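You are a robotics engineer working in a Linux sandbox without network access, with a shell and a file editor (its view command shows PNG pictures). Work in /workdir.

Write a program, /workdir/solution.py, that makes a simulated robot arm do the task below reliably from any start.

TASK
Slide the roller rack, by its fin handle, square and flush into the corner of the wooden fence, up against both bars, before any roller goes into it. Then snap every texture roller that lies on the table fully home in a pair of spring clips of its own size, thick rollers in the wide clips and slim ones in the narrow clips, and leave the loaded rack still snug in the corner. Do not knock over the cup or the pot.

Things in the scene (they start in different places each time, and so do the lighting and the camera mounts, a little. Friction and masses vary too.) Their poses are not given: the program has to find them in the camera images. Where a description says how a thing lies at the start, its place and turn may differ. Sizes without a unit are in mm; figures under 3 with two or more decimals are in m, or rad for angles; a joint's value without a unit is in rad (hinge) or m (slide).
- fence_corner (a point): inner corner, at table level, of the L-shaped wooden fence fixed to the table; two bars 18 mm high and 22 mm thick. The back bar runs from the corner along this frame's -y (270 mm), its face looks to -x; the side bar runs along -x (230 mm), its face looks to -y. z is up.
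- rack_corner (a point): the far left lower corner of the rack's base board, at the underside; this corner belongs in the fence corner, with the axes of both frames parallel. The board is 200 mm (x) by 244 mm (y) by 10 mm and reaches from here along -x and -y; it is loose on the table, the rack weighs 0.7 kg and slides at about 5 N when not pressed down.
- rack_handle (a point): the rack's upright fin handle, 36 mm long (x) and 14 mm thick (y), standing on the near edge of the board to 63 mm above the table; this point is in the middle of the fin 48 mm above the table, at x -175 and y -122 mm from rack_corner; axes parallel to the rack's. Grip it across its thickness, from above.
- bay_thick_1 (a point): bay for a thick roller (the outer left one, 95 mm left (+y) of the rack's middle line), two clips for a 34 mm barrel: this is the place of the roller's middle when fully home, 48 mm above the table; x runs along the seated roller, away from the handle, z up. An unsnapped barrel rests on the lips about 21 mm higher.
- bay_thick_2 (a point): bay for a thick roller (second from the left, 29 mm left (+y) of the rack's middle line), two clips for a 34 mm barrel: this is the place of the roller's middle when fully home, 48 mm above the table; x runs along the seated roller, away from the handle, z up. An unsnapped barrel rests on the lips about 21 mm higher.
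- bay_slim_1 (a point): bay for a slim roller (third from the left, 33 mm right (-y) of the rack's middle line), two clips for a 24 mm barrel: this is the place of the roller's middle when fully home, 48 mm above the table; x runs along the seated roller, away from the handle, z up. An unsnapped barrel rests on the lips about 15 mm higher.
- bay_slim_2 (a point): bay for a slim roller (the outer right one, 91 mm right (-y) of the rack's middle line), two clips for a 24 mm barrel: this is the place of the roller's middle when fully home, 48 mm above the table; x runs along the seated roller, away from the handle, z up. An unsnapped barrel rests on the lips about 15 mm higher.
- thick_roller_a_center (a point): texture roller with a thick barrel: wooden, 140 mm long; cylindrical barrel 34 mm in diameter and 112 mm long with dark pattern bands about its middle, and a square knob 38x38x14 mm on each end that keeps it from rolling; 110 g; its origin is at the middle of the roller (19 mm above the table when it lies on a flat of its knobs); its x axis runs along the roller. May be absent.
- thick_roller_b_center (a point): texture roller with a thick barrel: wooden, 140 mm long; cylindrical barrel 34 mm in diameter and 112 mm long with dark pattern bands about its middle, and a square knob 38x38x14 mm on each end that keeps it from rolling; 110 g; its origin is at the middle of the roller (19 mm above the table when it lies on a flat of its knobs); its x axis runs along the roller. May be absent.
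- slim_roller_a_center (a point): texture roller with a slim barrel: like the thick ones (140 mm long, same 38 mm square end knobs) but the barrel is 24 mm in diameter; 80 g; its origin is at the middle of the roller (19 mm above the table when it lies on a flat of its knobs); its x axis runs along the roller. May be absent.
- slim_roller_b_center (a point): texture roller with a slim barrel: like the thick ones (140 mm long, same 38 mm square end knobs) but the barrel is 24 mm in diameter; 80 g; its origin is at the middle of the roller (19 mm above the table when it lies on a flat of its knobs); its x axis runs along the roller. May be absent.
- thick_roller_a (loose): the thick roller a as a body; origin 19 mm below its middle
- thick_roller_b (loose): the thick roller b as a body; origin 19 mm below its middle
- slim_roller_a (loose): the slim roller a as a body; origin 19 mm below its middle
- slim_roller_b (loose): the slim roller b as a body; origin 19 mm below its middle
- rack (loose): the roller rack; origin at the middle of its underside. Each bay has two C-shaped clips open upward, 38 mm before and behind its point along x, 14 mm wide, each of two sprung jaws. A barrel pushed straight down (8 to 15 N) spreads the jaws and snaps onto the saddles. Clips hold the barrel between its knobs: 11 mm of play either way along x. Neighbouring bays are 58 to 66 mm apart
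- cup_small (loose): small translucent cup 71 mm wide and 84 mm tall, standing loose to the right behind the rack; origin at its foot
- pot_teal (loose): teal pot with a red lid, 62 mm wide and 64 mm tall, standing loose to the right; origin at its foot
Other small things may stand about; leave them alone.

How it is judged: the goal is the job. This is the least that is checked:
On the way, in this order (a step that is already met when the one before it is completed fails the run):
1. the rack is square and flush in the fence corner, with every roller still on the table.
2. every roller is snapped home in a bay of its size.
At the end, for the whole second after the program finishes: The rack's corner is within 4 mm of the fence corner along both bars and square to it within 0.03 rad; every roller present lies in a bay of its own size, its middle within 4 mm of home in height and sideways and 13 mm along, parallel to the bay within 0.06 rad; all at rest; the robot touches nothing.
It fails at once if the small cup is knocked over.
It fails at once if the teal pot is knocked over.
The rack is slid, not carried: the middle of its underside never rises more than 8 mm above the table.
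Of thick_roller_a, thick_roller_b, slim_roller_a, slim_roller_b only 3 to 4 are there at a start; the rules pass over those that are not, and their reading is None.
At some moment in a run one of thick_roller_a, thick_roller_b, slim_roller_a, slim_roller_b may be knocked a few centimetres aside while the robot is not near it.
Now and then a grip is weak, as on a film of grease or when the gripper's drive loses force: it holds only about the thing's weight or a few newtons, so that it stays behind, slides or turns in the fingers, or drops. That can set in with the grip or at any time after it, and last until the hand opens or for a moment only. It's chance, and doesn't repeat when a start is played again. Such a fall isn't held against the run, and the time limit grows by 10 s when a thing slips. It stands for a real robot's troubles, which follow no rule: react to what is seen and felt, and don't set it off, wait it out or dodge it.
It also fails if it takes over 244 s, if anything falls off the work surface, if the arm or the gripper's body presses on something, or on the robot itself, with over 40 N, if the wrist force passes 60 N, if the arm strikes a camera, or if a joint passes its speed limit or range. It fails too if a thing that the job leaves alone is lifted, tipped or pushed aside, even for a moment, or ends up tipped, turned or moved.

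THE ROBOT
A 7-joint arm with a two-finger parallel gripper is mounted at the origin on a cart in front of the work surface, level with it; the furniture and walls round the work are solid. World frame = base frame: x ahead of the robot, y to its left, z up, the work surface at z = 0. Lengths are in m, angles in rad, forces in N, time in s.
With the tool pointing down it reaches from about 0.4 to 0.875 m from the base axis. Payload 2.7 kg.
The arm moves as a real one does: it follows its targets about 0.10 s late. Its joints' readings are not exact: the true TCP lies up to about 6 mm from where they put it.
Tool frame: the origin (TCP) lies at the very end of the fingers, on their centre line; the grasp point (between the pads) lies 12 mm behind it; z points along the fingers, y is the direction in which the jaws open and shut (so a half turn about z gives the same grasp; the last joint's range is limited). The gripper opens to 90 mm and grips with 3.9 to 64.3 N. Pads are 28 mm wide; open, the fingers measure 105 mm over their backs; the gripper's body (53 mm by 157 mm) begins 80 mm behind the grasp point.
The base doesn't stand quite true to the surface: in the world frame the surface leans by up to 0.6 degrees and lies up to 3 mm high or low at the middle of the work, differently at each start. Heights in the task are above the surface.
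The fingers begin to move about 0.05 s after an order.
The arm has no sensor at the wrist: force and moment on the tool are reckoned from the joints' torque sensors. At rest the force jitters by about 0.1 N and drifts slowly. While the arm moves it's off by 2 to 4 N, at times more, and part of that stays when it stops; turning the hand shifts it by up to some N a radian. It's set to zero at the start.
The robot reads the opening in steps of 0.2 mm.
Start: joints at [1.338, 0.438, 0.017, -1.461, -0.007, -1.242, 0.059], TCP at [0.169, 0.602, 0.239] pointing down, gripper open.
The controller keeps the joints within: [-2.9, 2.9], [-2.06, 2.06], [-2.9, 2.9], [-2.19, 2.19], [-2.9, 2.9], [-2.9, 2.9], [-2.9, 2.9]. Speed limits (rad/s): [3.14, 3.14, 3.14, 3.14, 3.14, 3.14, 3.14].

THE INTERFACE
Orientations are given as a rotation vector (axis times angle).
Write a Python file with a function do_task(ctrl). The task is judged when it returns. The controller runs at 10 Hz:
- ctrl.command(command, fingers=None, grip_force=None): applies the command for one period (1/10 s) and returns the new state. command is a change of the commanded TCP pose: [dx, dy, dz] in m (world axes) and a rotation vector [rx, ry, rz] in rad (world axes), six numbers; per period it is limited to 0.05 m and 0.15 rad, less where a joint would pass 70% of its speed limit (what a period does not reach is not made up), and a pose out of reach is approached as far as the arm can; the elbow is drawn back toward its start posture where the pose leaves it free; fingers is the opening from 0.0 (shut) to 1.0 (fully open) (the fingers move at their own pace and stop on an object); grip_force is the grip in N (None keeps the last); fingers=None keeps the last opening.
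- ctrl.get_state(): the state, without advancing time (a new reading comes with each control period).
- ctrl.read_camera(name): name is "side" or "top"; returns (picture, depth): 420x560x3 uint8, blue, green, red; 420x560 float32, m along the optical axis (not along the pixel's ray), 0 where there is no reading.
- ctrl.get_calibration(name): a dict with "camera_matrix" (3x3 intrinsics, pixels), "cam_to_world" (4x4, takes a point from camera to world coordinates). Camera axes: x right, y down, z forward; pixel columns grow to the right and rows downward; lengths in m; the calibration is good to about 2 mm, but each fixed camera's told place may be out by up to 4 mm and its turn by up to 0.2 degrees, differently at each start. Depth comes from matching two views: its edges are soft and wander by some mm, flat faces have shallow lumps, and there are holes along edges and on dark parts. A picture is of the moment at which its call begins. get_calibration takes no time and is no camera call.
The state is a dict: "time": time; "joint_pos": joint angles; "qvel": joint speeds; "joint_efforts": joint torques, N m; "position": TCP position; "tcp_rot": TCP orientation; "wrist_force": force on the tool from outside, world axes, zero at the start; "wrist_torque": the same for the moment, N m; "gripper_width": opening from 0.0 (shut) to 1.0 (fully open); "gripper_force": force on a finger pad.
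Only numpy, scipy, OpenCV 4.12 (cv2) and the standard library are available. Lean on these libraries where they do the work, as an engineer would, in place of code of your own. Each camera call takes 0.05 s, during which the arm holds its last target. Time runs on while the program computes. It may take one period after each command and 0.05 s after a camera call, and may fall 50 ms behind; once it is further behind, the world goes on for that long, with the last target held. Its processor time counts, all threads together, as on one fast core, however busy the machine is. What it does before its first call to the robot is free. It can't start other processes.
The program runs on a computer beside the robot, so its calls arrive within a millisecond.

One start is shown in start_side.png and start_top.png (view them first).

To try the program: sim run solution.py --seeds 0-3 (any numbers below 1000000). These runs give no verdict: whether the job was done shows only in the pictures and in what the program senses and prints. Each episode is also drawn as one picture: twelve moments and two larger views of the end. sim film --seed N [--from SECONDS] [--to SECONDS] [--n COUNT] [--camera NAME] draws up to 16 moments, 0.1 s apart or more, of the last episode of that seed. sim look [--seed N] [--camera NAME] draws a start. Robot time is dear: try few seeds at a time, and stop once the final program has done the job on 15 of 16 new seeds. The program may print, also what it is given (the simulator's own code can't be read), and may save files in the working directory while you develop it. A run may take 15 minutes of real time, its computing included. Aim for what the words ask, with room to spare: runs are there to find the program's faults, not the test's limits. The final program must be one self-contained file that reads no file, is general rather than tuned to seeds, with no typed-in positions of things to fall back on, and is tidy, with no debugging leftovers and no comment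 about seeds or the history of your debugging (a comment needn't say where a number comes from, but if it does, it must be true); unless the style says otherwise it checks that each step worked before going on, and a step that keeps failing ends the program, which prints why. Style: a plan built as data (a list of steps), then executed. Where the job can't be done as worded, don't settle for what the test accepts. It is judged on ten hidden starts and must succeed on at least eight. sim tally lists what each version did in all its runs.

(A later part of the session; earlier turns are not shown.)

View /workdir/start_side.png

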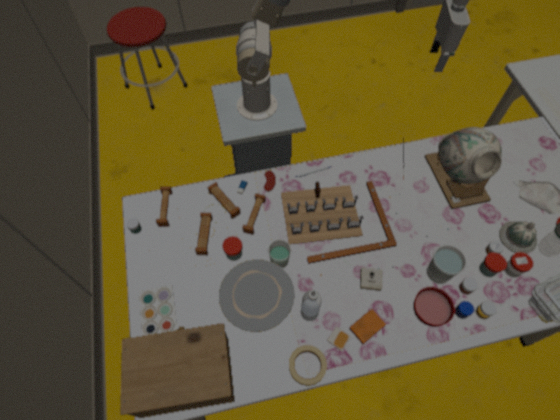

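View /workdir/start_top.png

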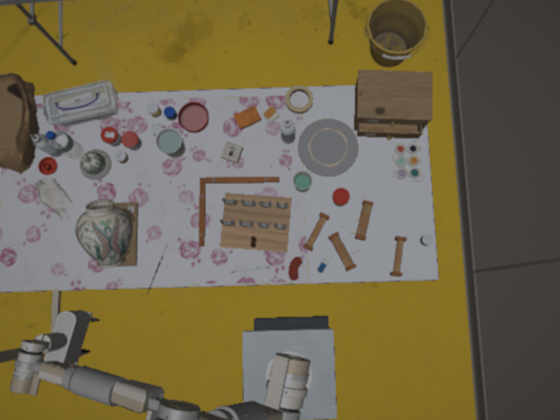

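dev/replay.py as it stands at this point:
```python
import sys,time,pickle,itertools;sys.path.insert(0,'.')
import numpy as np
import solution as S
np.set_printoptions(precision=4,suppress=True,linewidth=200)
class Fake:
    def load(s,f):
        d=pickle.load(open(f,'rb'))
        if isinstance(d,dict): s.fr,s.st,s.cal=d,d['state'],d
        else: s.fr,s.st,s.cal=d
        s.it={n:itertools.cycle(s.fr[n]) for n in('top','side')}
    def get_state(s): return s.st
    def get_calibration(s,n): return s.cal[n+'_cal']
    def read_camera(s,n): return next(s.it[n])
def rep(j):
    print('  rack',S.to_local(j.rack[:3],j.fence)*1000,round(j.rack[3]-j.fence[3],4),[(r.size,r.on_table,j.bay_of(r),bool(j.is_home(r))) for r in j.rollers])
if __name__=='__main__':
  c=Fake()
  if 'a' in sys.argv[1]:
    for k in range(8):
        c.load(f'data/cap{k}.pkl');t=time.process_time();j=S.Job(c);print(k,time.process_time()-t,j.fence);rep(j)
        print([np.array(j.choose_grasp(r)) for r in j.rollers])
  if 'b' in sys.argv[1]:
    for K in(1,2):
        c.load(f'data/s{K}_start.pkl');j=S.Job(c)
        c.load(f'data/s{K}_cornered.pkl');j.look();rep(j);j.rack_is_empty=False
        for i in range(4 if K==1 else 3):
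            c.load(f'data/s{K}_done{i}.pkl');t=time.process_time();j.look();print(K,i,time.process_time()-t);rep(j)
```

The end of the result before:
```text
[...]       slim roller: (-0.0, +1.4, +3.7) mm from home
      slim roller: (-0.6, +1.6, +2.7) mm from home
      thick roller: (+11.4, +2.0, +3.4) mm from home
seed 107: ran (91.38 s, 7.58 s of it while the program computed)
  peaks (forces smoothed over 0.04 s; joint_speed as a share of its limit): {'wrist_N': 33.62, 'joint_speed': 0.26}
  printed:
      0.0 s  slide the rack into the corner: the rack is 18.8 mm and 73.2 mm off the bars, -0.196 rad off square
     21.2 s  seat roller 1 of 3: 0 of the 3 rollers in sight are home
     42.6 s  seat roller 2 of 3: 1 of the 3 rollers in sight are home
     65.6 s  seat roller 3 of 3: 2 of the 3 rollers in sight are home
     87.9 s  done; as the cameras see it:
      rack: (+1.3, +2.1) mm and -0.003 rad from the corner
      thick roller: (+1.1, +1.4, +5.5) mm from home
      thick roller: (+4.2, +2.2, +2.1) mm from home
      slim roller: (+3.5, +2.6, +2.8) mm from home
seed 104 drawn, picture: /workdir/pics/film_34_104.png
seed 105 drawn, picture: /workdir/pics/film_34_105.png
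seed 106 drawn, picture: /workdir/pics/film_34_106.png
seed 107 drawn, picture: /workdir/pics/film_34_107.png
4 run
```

```bash
cd /workdir && cat > dev/hold.py <<'EOF'

_fit=fit
def fit(views,model,starts,unit,on_bare=False):
    r=_fit(views,model,starts,unit,on_bare)
    if len(starts)==27: print('   hold',r[0],round(r[1],2))
    return r
_take=Job.take
def take(self,g):
    r=_take(self,g); print('   took',g.roller.size,g.roller.pose,g.roller.on_table,round(g.shift,4),g.way_out,'tip',round(self.axis_above_tip,4),'droop',self.droop,'tz',round(self.table_z,4),self.arm.position,round(self.arm.yaw,2)); return r
Job.take=take
EOF
cat solution.py dev/tap.py dev/hold.py > dev/pr.py; sim run dev/pr.py --seeds 106; cat dev/t11.py
```

View /workdir/pics/film_34_106.png

```text
seed 106: ran (113.72 s, 8.62 s of it while the program computed)
  peaks (forces smoothed over 0.04 s; joint_speed as a share of its limit): {'wrist_N': 35.2, 'joint_speed': 0.35}
  printed:
    key 253474
      0.0 s  slide the rack into the corner: the rack is 18.5 mm and 98.5 mm off the bars, -0.155 rad off square
     20.4 s  seat roller 1 of 3: 0 of the 3 rollers in sight are home
       took thick [ 0.4125 -0.3216  0.019   2.9423  0.    ] True 0.0 [0. 0. 0.] tip 0.0135 droop 0.0 tz 0.0007 [ 0.4129 -0.315   0.0071] -0.2
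       hold [0.0025 0.0003 0.1239] 0.87
     42.5 s  seat roller 2 of 3: 1 of the 3 rollers in sight are home
       took slim [ 0.5814 -0.3086  0.019   0.821   0.    ] True -0.008 [0. 0. 0.] tip 0.0135 droop 0.0 tz 0.0028 [ 0.5757 -0.3075  0.0087] 0.82
       hold [ 0.0039  0.0036 -0.0188] 0.85
     64.6 s  seat roller 3 of 3: 2 of the 3 rollers in sight are home
       took slim [ 0.6569 -0.1881  0.019   1.4329  0.    ] True -0.066 [-0.0149  0.0019  0.    ] tip 0.0135 droop 0.0 tz 0.0041 [ 0.6444 -0.2463  0.0107] -1.71
     84.7 s    the roller could not be gripped level and by its middle, and was laid aside
     89.1 s  seat roller 3 of 3: 2 of the 3 rollers in sight are home
       took slim [ 0.4145 -0.3128  0.019   2.8962  0.    ] True 0.0 [0. 0. 0.] tip 0.0135 droop 0.0 tz 0.0007 [ 0.4147 -0.306   0.0069] -0.25
       hold [0.0042 0.0045 0.0642] 0.9
    110.4 s  done; as the cameras see it:
      rack: (+0.3, +1.4) mm and +0.000 rad from the corner
      slim roller: (+0.1, +1.4, +3.5) mm from home
      slim roller: (-0.7, +1.6, +2.7) mm from home
      thick roller: (+11.3, +2.1, +2.9) mm from home
    end 110.4
seed 106 drawn, picture: /workdir/pics/film_35_106.png
1 run
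import sys,glob;sys.path.insert(0,'dev')
from replay import *
import cv2,io,contextlib
from v import ortho
c=Fake();ims=[]
for key in sys.argv[1:]:
    fs=sorted(glob.glob(f'data/r{key}/f*.pkl'),key=lambda f:f);log=pickle.load(open(f'data/r{key}/log.pkl','rb'))[0]
    import os;mt=os.path.getmtime(f'data/r{key}/log.pkl');fs=[f for f in fs if os.path.getmtime(f)>=mt]
    st=[pickle.load(open(f,'rb'))[1] for f in fs]
    with contextlib.redirect_stdout(io.StringIO()):
        c.load(fs[0]);j=S.Job(c)
    n=0
    for f,s in list(zip(fs,st))[1:]:
        c.load(f)
        if np.linalg.norm(s['position']-(.3,.33,.26))<.02:
            with contextlib.redirect_stdout(io.StringIO()): j.look()
            j.rack_is_empty=False;j.pressed=set(S.BAYS)
            last=sorted([r for r in j.rollers if not r.on_table],key=lambda r:S.to_local(r.pose[:3],j.fence)[1])
            if last and n: print('      final along',round(S.to_local(last[0].pose[:3],j.fence)[0]*1000+75,1))
            n=0
        elif s['gripper_force']>10:
            j.arm.state=s;j.arm.adopt_pose();size='thick' if s['gripper_width']>.33 else 'slim'
            bay=min(S.BAYS,key=lambda b:np.linalg.norm(j.bay_pose(b)[:2]-s['position'][:2]));j.table_z=s['position'][2]-.1065
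            j.inspect_hold(j.bay_pose(bay),size);n=1;p=s['position']
            ims.append(np.vstack([cv2.convertScaleAbs(ortho(*c.fr[k][0],c.cal[k+'_cal'],p[0]-.12,p[0]+.12,p[1]-.1,p[1]+.1,.001,.12)[0][:239,:199],alpha=1.5) for k in('top','side')]))
ims+=[ims[0]*0]*(-len(ims)%8)
cv2.imwrite('v.png',np.vstack([np.hstack(ims[i:i+8]) for i in range(0,len(ims),8)]))
```

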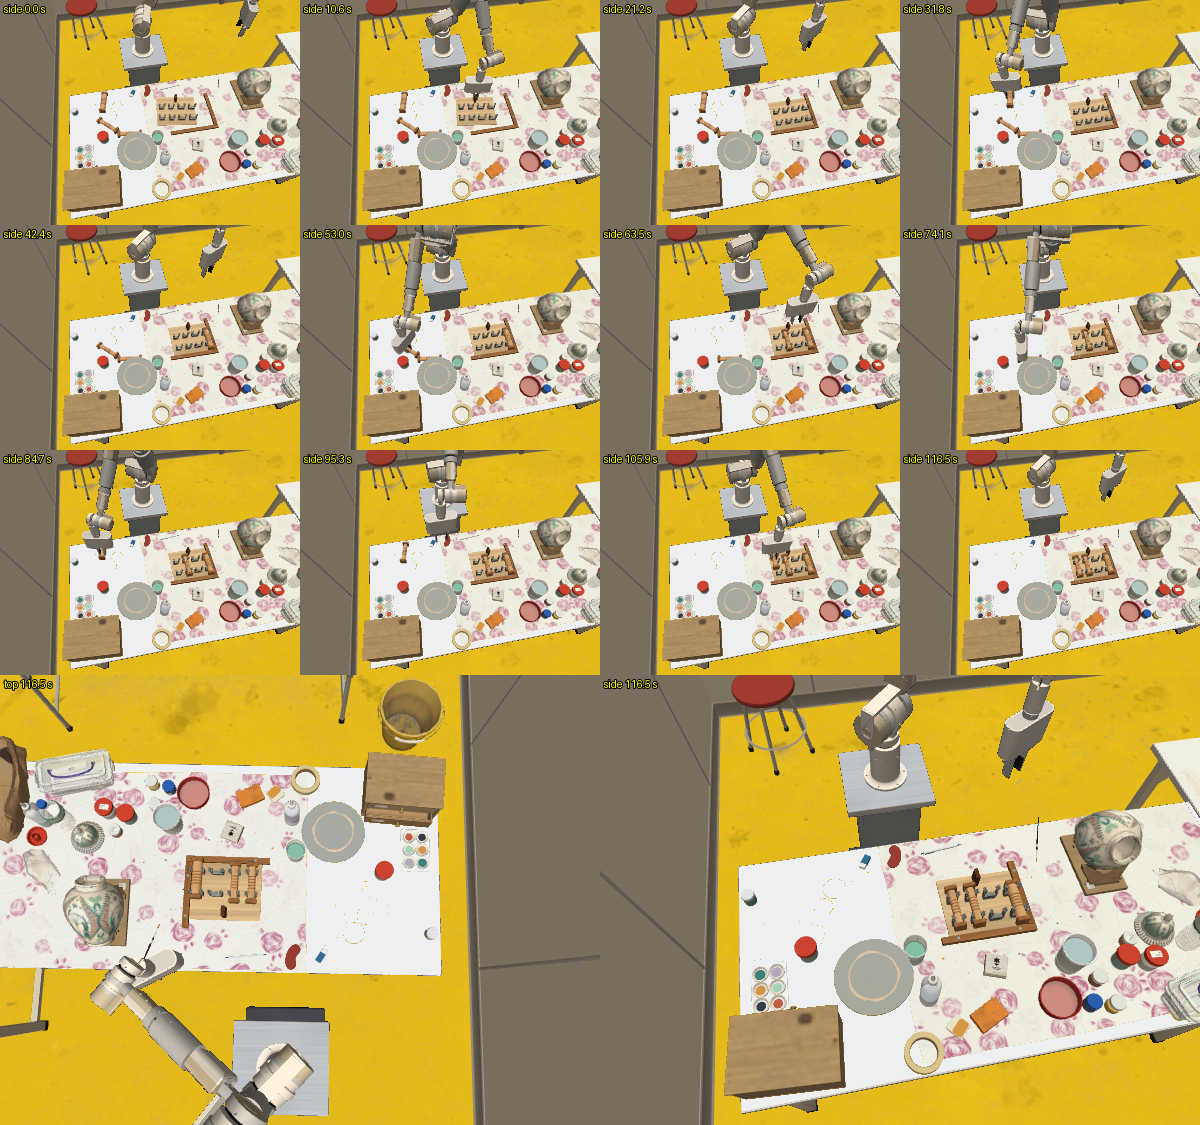

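```bash
cd /workdir && cat > dev/t15.py <<'EOF'
import sys,glob,os;sys.path.insert(0,'dev')
from replay import *
import cv2
key=sys.argv[1];c=Fake()
fs=sorted(glob.glob(f'data/r{key}/f*.pkl'));st=[pickle.load(open(f,'rb'))[1] for f in fs]
c.load(fs[0]);j=S.Job(c);_fit=S.fit;ims=[]
def fit(views,model,starts,unit,on_bare=False):
    r=_fit(views,model,starts,unit,on_bare)
    if len(starts)==27:
        print('   hold',r[0],round(r[1],2),'| single',[_fit([v],model,starts,unit,on_bare)[0] for v in views],'| level',_fit(views,lambda p:model(np.r_[p,0]),[s[:2] for s in starts],unit[:2],on_bare))
        row=[]
        for v in views:
            u,w=v.camera.project(np.vstack([p for _,p in model(r[0])]).mean(0)).astype(int);K=6
            im=c.fr[v.camera.name][0][0].copy().astype('f4')*1.5;im[~v.usable]*=.5
            im=cv2.resize(im.clip(0,255).astype('u1')[w-35:w+35,u-35:u+35],None,fx=K,fy=K,interpolation=0)
            for paint,p in model(r[0]):
                if paint in('knob side','barrel'): cv2.polylines(im,[cv2.convexHull(((v.camera.project(p)-(u-35,w-35)+.5)*K).astype('i4'))],True,(0,255,0))
            row.append(im)
        ims.append(np.vstack(row))
    return r
S.fit=fit
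for f,s in list(zip(fs,st))[1:]:
    c.load(f)
    if np.linalg.norm(s['position']-(.3,.33,.26))<.02:
        j.look();j.rack_is_empty=False;j.pressed=set(S.BAYS);j.flush=j.rack
        print([(r.size,(S.to_local(r.pose[:3],j.bay_pose(j.bay_of(r)))*1000).round(1)) for r in j.rollers if j.bay_of(r)])
    elif s['gripper_force']>10:
        j.arm.state=s;j.arm.adopt_pose();size='thick' if s['gripper_width']>.33 else 'slim'
        bay=min(S.BAYS,key=lambda b:np.linalg.norm(j.bay_pose(b)[:2]-s['position'][:2]));j.table_z=s['position'][2]-.1065
        j.inspect_hold(j.bay_pose(bay),size)
cv2.imwrite('v.png',np.hstack(ims))
EOF
python3 dev/t15.py 253474; python3 - <<'EOF'
import pickle,numpy as np
np.set_printoptions(precision=4,suppress=True,linewidth=200)
log,_=pickle.load(open('/workdir/data/r253474/log.pkl','rb'))
for l in log:
    if 35<l[3]['time']<41: print(round(l[3]['time'],1),l[0],l[1],np.array(l[3]['position']),np.array(l[3]['wrist_force']).round(1),round(l[3]['gripper_width']*90,1))
EOF
```

View /workdir/v.png

```text
[]
   hold [0.0025 0.0003 0.1232] 0.86 | single [array([ 0.0043,  0.0031, -0.0747]), array([ 0.0027, -0.0002,  0.1176])] | level (array([ 0.0044, -0.0012]), np.float64(0.8455150322526999))
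[('thick', array([11.3,  2.1,  3. ]))]
   hold [ 0.0038  0.0037 -0.0164] 0.84 | single [array([ 0.0051,  0.0028, -0.0698]), array([0.0004, 0.0059, 0.0751])] | level (array([0.0034, 0.0039]), np.float64(0.8529536497588821))
[('slim', array([-0.8,  1.6,  2.8])), ('thick', array([11.3,  2.1,  2.9]))]
[('thick', array([11.2,  2. ,  3. ])), ('slim', array([-0.7,  1.6,  2.6]))]
   hold [0.0042 0.0045 0.0644] 0.9 | single [array([ 0.0043,  0.0036, -0.0631]), array([0.0037, 0.0054, 0.0943])] | level (array([0.0049, 0.0043]), np.float64(0.8935079363213333))
[('slim', array([-0.7,  1.6,  2.7])), ('slim', array([0.3, 1.4, 3.6])), ('thick', array([11.3,  2. ,  3. ]))]
35.0 carry/move [0.6048 0.2713 0.1072] [0.602  0.2605 0.1081] [ 1.2 -2.8  1.7] 33.6
35.1 carry/move [0.6073 0.2811 0.1072] [0.605  0.2721 0.108 ] [ 1.6 -1.9  0.7] 33.6
35.2 carry/move [0.6092 0.2887 0.1072] [0.6075 0.2817 0.108 ] [ 1.  -4.   0.3] 33.6
35.3 carry/move [0.6106 0.2943 0.1072] [0.6094 0.2893 0.108 ] [ 0.3 -3.5  0.9] 33.6
35.4 carry/move [0.6115 0.2976 0.1072] [0.6108 0.2947 0.108 ] [ 0.7 -2.5  0.8] 33.6
35.5 carry/move [0.6118 0.2987 0.1072] [0.6115 0.2982 0.108 ] [ 1.3 -2.   1.6] 33.6
35.6 carry_to_bay/settle [0.6118 0.2987 0.1072] [0.6116 0.2999 0.1081] [ 1.4 -1.7  0.8] 33.6
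35.7 carry_to_bay/settle [0.6118 0.2987 0.1072] [0.6114 0.3006 0.1081] [ 1.  -1.3  1.1] 33.6
35.8 carry_to_bay/settle [0.6118 0.2987 0.1072] [0.6113 0.3013 0.1081] [ 1.  -1.4  1.2] 33.6
35.9 carry_to_bay/settle [0.6118 0.2987 0.1072] [0.6113 0.3016 0.1081] [ 0.9 -0.8  1.5] 33.6
36.0 carry_to_bay/settle [0.6118 0.2987 0.1072] [0.6116 0.3005 0.1082] [ 0.5 -1.1  1. ] 33.6
36.1 carry_to_bay/settle [0.6118 0.2987 0.1072] [0.6118 0.2997 0.1082] [ 1.  -0.7 -0.1] 33.6
36.4 carry_to_bay/move [0.6111 0.2987 0.1022] [0.6118 0.2992 0.1077] [ 0.5 -0.3  0.2] 33.6
36.5 carry_to_bay/move [0.6099 0.2988 0.0922] [0.613  0.3    0.1047] [ 1.4 -1.1  1.9] 33.6
36.6 carry_to_bay/move [0.6092 0.2988 0.0872] [0.6123 0.3003 0.0961] [ 1.6 -1.1  0.7] 33.6
36.7 carry_to_bay/settle [0.6092 0.2988 0.0872] [0.6098 0.2994 0.0892] [ 2.6 -1.6  0.8] 33.6
36.8 carry_to_bay/settle [0.6092 0.2988 0.0872] [0.6094 0.2992 0.088 ] [ 3.1 -1.2  2. ] 33.6
36.9 press_home/feel [0.6092 0.2988 0.0854] [0.6098 0.2994 0.088 ] [ 2.6 -1.5  2. ] 33.6
37.0 press_home/feel [0.6092 0.2988 0.0836] [0.61   0.2994 0.087 ] [ 2.  -1.   2.1] 33.6
37.1 press_home/feel [0.6092 0.2988 0.0818] [0.6095 0.2992 0.0848] [ 2.4 -1.1  1.8] 33.6
37.2 press_home/feel [0.6092 0.2988 0.08  ] [0.6094 0.2992 0.0827] [ 2.2 -0.7  2. ] 33.6
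37.3 press_home/feel [0.6092 0.2988 0.0782] [0.6094 0.2991 0.0808] [ 2.2 -0.8  1.8] 33.6
37.4 press_home/feel [0.6092 0.2988 0.0764] [0.6094 0.2991 0.079 ] [ 2.4 -1.3  1.8] 33.6
37.5 press_home/feel [0.6092 0.2988 0.0746] [0.6094 0.2992 0.0772] [ 1.2 -1.2  1.3] 33.6
37.6 press_home/feel [0.6092 0.2988 0.0728] [0.6094 0.2992 0.0754] [ 1.  -1.8  0.9] 33.6
37.7 press_home/feel [0.6092 0.2988 0.071 ] [0.6094 0.2992 0.0736] [ 1.  -1.4  0.9] 33.6
37.8 press_home/feel [0.6092 0.2988 0.0692] [0.6094 0.2992 0.0718] [ 0.8 -1.9  0.3] 33.6
37.9 press_home/feel [0.6092 0.2988 0.0674] [0.6094 0.2992 0.07  ] [ 1.3 -2.2  0.6] 33.6
38.0 press_home/feel [0.6092 0.2988 0.0656] [0.6094 0.2992 0.0682] [ 1.3 -1.9  0.6] 33.6
38.1 press_home/feel [0.6092 0.2988 0.0638] [0.6095 0.2989 0.0665] [ 1.4 -2.4  2. ] 33.6
38.2 press_home/feel [0.6092 0.2988 0.062 ] [0.6098 0.2986 0.0649] [ 0.9 -2.6  3.9] 33.6
38.3 press_home/feel [0.6092 0.2988 0.0602] [0.61   0.2988 0.0636] [ 0.6 -3.   5.9] 33.6
38.4 press_home/feel [0.6092 0.2988 0.0584] [0.6103 0.2989 0.0621] [ 0.6 -3.1  6.9] 33.6
38.5 press_home/feel [0.6092 0.2988 0.0566] [0.6104 0.2989 0.0604] [-0.1 -3.   7.7] 33.6
38.6 press_home/feel [0.6092 0.2988 0.0548] [0.6104 0.2989 0.0587] [ 0.5 -3.4  7.6] 33.6
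38.7 press_home/feel [0.6092 0.2988 0.053 ] [0.6103 0.2989 0.0567] [ 0.5 -3.   6.8] 33.6
38.8 press_home/feel [0.6092 0.2988 0.0512] [0.61   0.2989 0.0544] [ 1.1 -1.5  4.9] 33.6
38.9 press_home/feel [0.6092 0.2988 0.0494] [0.6092 0.2989 0.0517] [ 2.2 -2.8  2.6] 33.6
39.0 press_home/feel [0.6092 0.2988 0.0476] [0.6086 0.299  0.0492] [ 1.3 -2.4  1.1] 33.6
39.1 press_home/feel [0.6092 0.2988 0.0458] [0.6084 0.299  0.0473] [ 1.3 -2.6  1.1] 33.6
39.2 press_home/feel [0.6092 0.2988 0.044 ] [0.6087 0.2992 0.0459] [ 1.2 -2.5  0.6] 33.6
39.3 press_home/feel [0.6092 0.2988 0.0422] [0.6092 0.2993 0.0451] [-0.3 -3.1  6.8] 33.6
39.4 press_home/feel [0.6092 0.2988 0.0404] [0.6099 0.2994 0.0446] [-1.4 -3.1 12.1] 33.6
39.5 press_home/feel [0.6092 0.2988 0.0386] [0.6101 0.2995 0.0444] [-4.  -3.7 20.1] 33.6
39.6 press_home/feel [0.6092 0.2988 0.0368] [0.6103 0.2995 0.0443] [-7.2 -4.6 29.1] 33.6
39.7 release/ease [0.6092 0.2988 0.0473] [0.6107 0.3    0.0433] [ 1.7 -2.4  2.1] 36.3
39.8 withdraw/release [0.6092 0.2988 0.0473] [0.6096 0.2997 0.0433] [ 1.8 -2.5  3.1] 46.3
39.9 withdraw/release [0.6092 0.2988 0.0473] [0.6081 0.2988 0.0433] [ 2.3 -2.8  2.3] 49.2
40.0 withdraw/release [0.6092 0.2988 0.0473] [0.6075 0.2985 0.0433] [ 2.6 -3.1  1.8] 49.5
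40.1 release/move [0.6092 0.2988 0.051 ] [0.6068 0.2985 0.044 ] [ 2.5 -4.   1. ] 49.5
40.2 release/move [0.6092 0.2988 0.0616] [0.6062 0.298  0.049 ] [ 2.  -2.9 -0.3] 49.5
40.3 release/move [0.6092 0.2988 0.078 ] [0.6071 0.2985 0.0611] [ 2.2 -1.4 -0.2] 49.5
40.4 release/move [0.6092 0.2988 0.098 ] [0.6083 0.299  0.0791] [ 1.7 -3.7  2.2] 49.5
40.5 release/move [0.6092 0.2988 0.1193] [0.6089 0.299  0.0997] [ 2.4 -2.5  2.3] 49.5
40.6 release/move [0.6092 0.2988 0.1393] [0.6092 0.2989 0.1211] [ 2.  -3.2  2.6] 49.5
40.7 release/move [0.6092 0.2988 0.1556] [0.6095 0.2987 0.1411] [ 1.7 -1.5  0.7] 49.5
40.8 release/move [0.6092 0.2988 0.1663] [0.6097 0.2985 0.1574] [ 2.  -0.7  1.8] 49.5
40.9 release/move [0.6092 0.2988 0.17  ] [0.6099 0.2984 0.1678] [ 1.5 -2.4  1.8] 49.5
```

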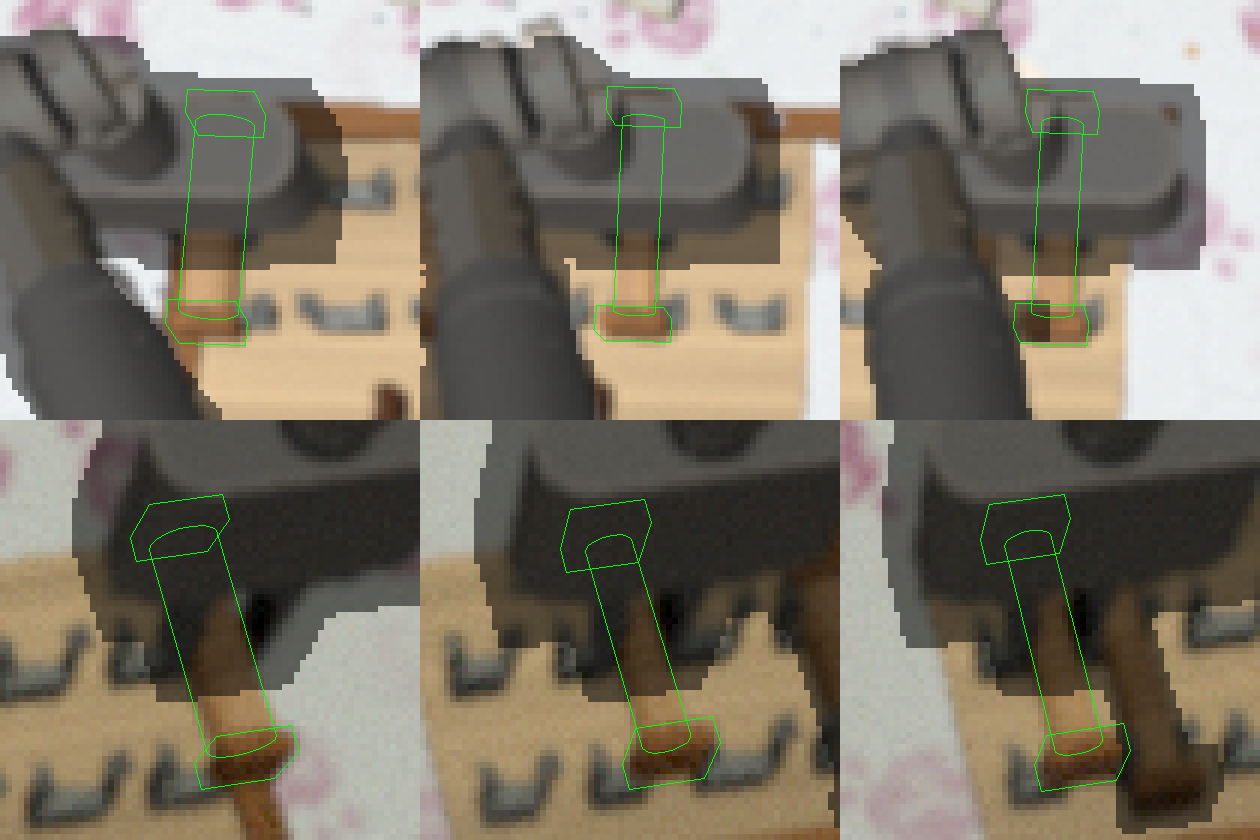

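```bash
cd /workdir && cat > dev/t16.py <<'EOF'
import sys,glob,os;sys.path.insert(0,'dev')
from replay import *
import cv2
key=sys.argv[1];c=Fake()
fs=sorted(glob.glob(f'data/r{key}/f*.pkl'))
c.load(fs[0]);j=S.Job(c);c.load(fs[1]);j.look();j.rack_is_empty=False;j.flush=j.rack;c.load(fs[-1]);j.look()
rows=[]
for v in j.views:
    u,w=v.camera.project(S.to_world((-.08,-.1,.04),j.fence)).astype(int);K=6
    im=(np.mean([f[0] for f in c.fr[v.camera.name]],0)*1.4).clip(0,255).astype('u1')
    im=cv2.resize(im[w-42:w+42,u-55:u+55],None,fx=K,fy=K,interpolation=cv2.INTER_CUBIC);raw=im.copy()
    for paint,p in [p for r in j.rollers for p in r.parts]:
        if paint in('knob side','barrel'): cv2.polylines(im,[cv2.convexHull(((v.camera.project(p)-(u-55,w-42)+.5)*K).astype('i4'))],True,(0,255,0))
    rows.append(np.hstack([raw,im]))
cv2.imwrite('v.png',np.vstack(rows))
log,_=pickle.load(open(f'data/r{key}/log.pkl','rb'))
for a,b in zip(log,log[1:]):
    if a[0].startswith('press_home') and not b[0].startswith('press_home'): print(a[3]['position'])
EOF
python3 dev/t16.py 253474
```

View /workdir/v.png

```text
[0.6103 0.2995 0.0443]
[0.6063 0.1713 0.0401]
[0.6059 0.1133 0.0432]
```

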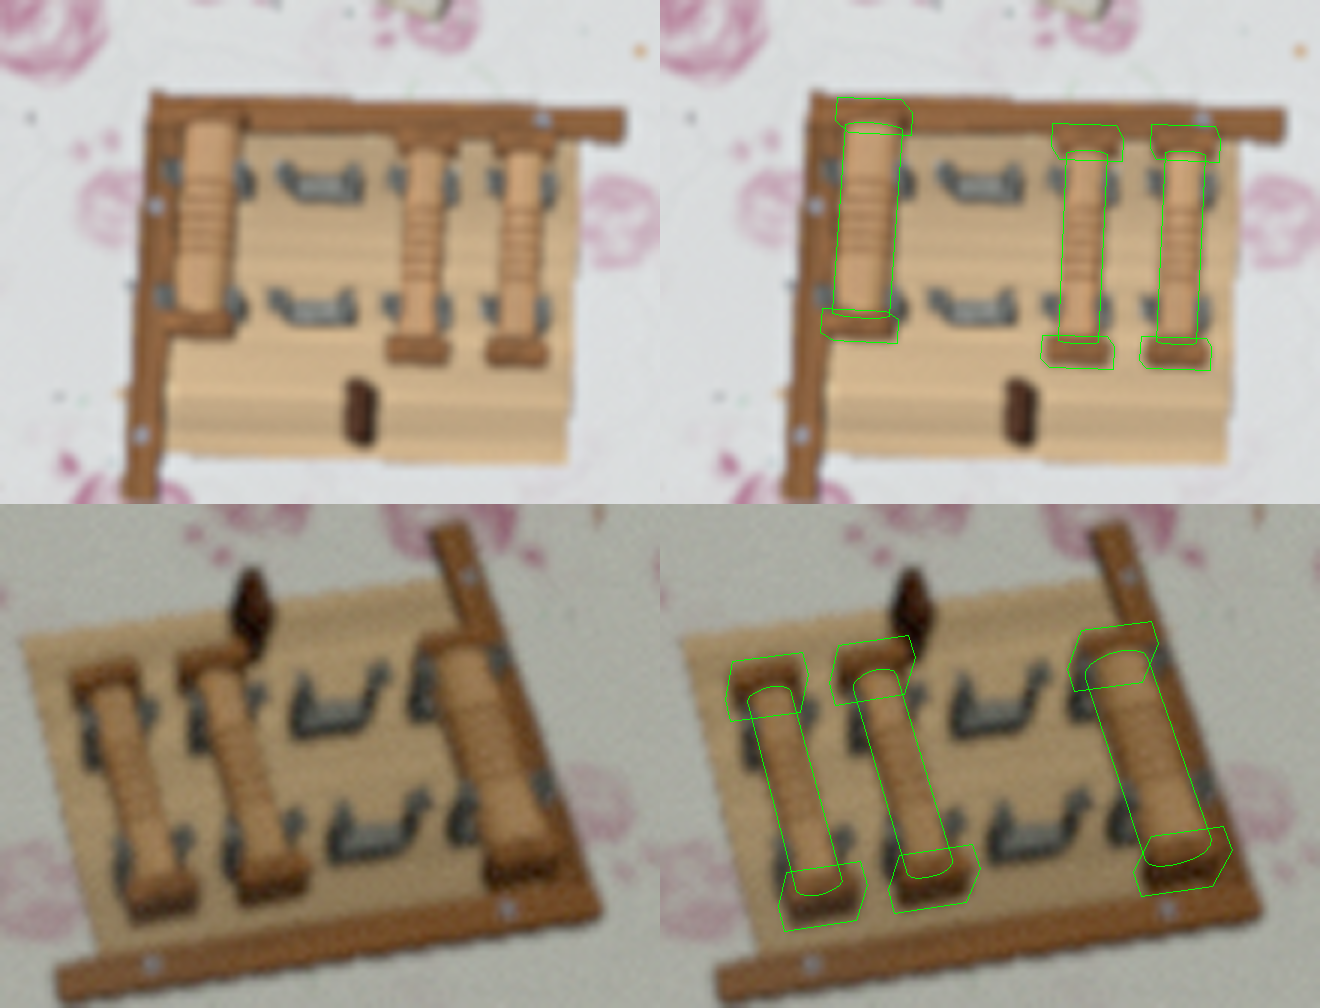

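```bash
cd /workdir && sim film --seed 106 --from 38.8 --to 40.3 --n 16 --camera side; python3 - <<'EOF'
import pickle,numpy as np
from scipy.spatial.transform import Rotation as R
np.set_printoptions(precision=4,suppress=True,linewidth=200)
log,_=pickle.load(open('/workdir/data/r253474/log.pkl','rb'))
for i,(a,b) in enumerate(zip(log,log[1:])):
    if a[0].startswith('press_home') and not b[0].startswith('press_home'):
        for l in log[i-5:i+5]: print(round(l[3]['time'],1),l[0],np.array(l[3]['position']),R.from_rotvec(l[3]['tcp_rot']).apply((0,0,1)),np.array(l[3]['wrist_force']).round(1),np.array(l[3]['wrist_torque']).round(2),round(l[3]['gripper_width']*90,1),round(l[3]['gripper_force'],1))
        print()
EOF
```

```text
picture: /workdir/pics/part_4_106.png
39.1 press_home/feel [0.6084 0.299  0.0473] [-0.0006 -0.0008 -1.    ] [ 1.3 -2.6  1.1] [-0.42  0.28  0.18] 33.6 30.0
39.2 press_home/feel [0.6087 0.2992 0.0459] [ 0.0002 -0.0005 -1.    ] [ 1.2 -2.5  0.6] [-0.34  0.19  0.2 ] 33.6 30.0
39.3 press_home/feel [0.6092 0.2993 0.0451] [ 0.0014 -0.0002 -1.    ] [-0.3 -3.1  6.8] [-0.46  0.28  0.24] 33.6 30.0
39.4 press_home/feel [0.6099 0.2994 0.0446] [ 0.0031  0.0002 -1.    ] [-1.4 -3.1 12.1] [-0.5   0.4   0.19] 33.6 30.0
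39.5 press_home/feel [0.6101 0.2995 0.0444] [ 0.0038  0.0001 -1.    ] [-4.  -3.7 20.1] [-0.65  0.9   0.2 ] 33.6 30.0
39.6 press_home/feel [0.6103 0.2995 0.0443] [ 0.0044 -0.     -1.    ] [-7.2 -4.6 29.1] [-0.81  1.59  0.22] 33.6 30.0
39.7 release/ease [0.6107 0.3    0.0433] [ 0.0059  0.0015 -1.    ] [ 1.7 -2.4  2.1] [-0.26  0.21  0.31] 36.3 0.0
39.8 withdraw/release [0.6096 0.2997 0.0433] [ 0.0028  0.0007 -1.    ] [ 1.8 -2.5  3.1] [-0.28  0.21  0.39] 46.3 0.0
39.9 withdraw/release [0.6081 0.2988 0.0433] [-0.0017 -0.0019 -1.    ] [ 2.3 -2.8  2.3] [-0.29  0.11  0.37] 49.2 0.0
40.0 withdraw/release [0.6075 0.2985 0.0433] [-0.0034 -0.0029 -1.    ] [ 2.6 -3.1  1.8] [-0.29  0.02  0.44] 49.5 0.0

61.1 press_home/feel [0.6062 0.1707 0.0446] [ 0.0008 -0.0007 -1.    ] [ 3.6 -4.5  0.6] [-0.62 -0.14  0.29] 23.5 30.0
61.2 press_home/feel [0.6056 0.1708 0.0424] [-0.0004 -0.0009 -1.    ] [ 2.7 -4.2 -1.3] [-0.59 -0.19  0.27] 23.5 30.0
61.3 press_home/feel [0.6058 0.1711 0.0408] [-0.0001 -0.0005 -1.    ] [ 2.3 -3.6 -0.1] [-0.5  -0.1   0.29] 23.5 30.0
61.4 press_home/feel [0.6059 0.1712 0.0403] [ 0.0001 -0.0004 -1.    ] [-1.8 -4.8 12.2] [-0.68  0.68  0.34] 23.5 30.0
61.5 press_home/feel [0.6061 0.1713 0.0402] [ 0.0004 -0.0003 -1.    ] [-5.1 -4.8 20.9] [-0.72  1.27  0.3 ] 23.5 30.0
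61.6 press_home/feel [0.6063 0.1713 0.0401] [ 0.001  -0.0002 -1.    ] [-8.  -5.3 29.6] [-0.79  1.82  0.3 ] 23.5 30.0
61.7 release/ease [0.6074 0.1717 0.0393] [ 0.0044  0.0009 -1.    ] [ 1.2 -2.7 -0.6] [-0.24 -0.04  0.36] 26.2 0.0
61.8 withdraw/release [0.6066 0.1724 0.0392] [ 0.0025  0.0012 -1.    ] [ 1.2 -2.3  0.4] [-0.2  -0.06  0.35] 36.2 0.0
61.9 withdraw/release [0.605  0.172  0.0392] [-0.0023 -0.0004 -1.    ] [ 1.4 -2.1  0.3] [-0.16 -0.12  0.27] 39.1 0.0
62.0 withdraw/release [0.6045 0.1715 0.0392] [-0.0041 -0.001  -1.    ] [ 1.3 -1.5 -0.4] [-0.12 -0.13  0.21] 39.4 0.0

106.8 press_home/feel [0.6047 0.1127 0.0476] [-0.0002 -0.0007 -1.    ] [ 1.1 -4.7  0.7] [-0.81  0.14  0.17] 23.5 30.0
106.9 press_home/feel [0.6045 0.1129 0.0456] [-0.0007 -0.0005 -1.    ] [ 0.6 -3.7  0.2] [-0.69  0.2   0.13] 23.5 30.0
107.0 press_home/feel [0.6048 0.1131 0.0445] [ 0.     -0.0005 -1.    ] [-1.6 -3.8  6.5] [-0.72  0.39  0.16] 23.5 30.0
107.1 press_home/feel [0.6055 0.1132 0.0438] [ 0.0018 -0.0003 -1.    ] [-3.6 -4.2 11.5] [-0.74  0.61  0.19] 23.5 30.0
107.2 press_home/feel [0.6058 0.1133 0.0433] [ 0.0025 -0.0002 -1.    ] [-5.7 -4.2 22.7] [-0.66  1.11  0.18] 23.5 30.0
107.3 press_home/feel [0.6059 0.1133 0.0432] [ 0.0028 -0.0004 -1.    ] [-8.8 -3.8 30.4] [-0.66  1.79  0.16] 23.5 30.0
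107.4 release/ease [0.6064 0.1138 0.0423] [ 0.0048  0.0009 -1.    ] [ 0.6 -1.7  0.7] [-0.16  0.11  0.21] 26.2 0.0
107.5 withdraw/release [0.6055 0.1143 0.0423] [ 0.0025  0.0014 -1.    ] [ 0.3 -1.8  1.2] [-0.19  0.12  0.23] 36.2 0.0
107.6 withdraw/release [0.6038 0.1141 0.0423] [-0.0026  0.0001 -1.    ] [ 0.8 -1.8  1.4] [-0.17  0.08  0.23] 39.1 0.0
107.7 withdraw/release [0.6031 0.114  0.0423] [-0.0045 -0.0004 -1.    ] [ 1.1 -1.8  0.9] [-0.16  0.04  0.21] 39.4 0.0
```

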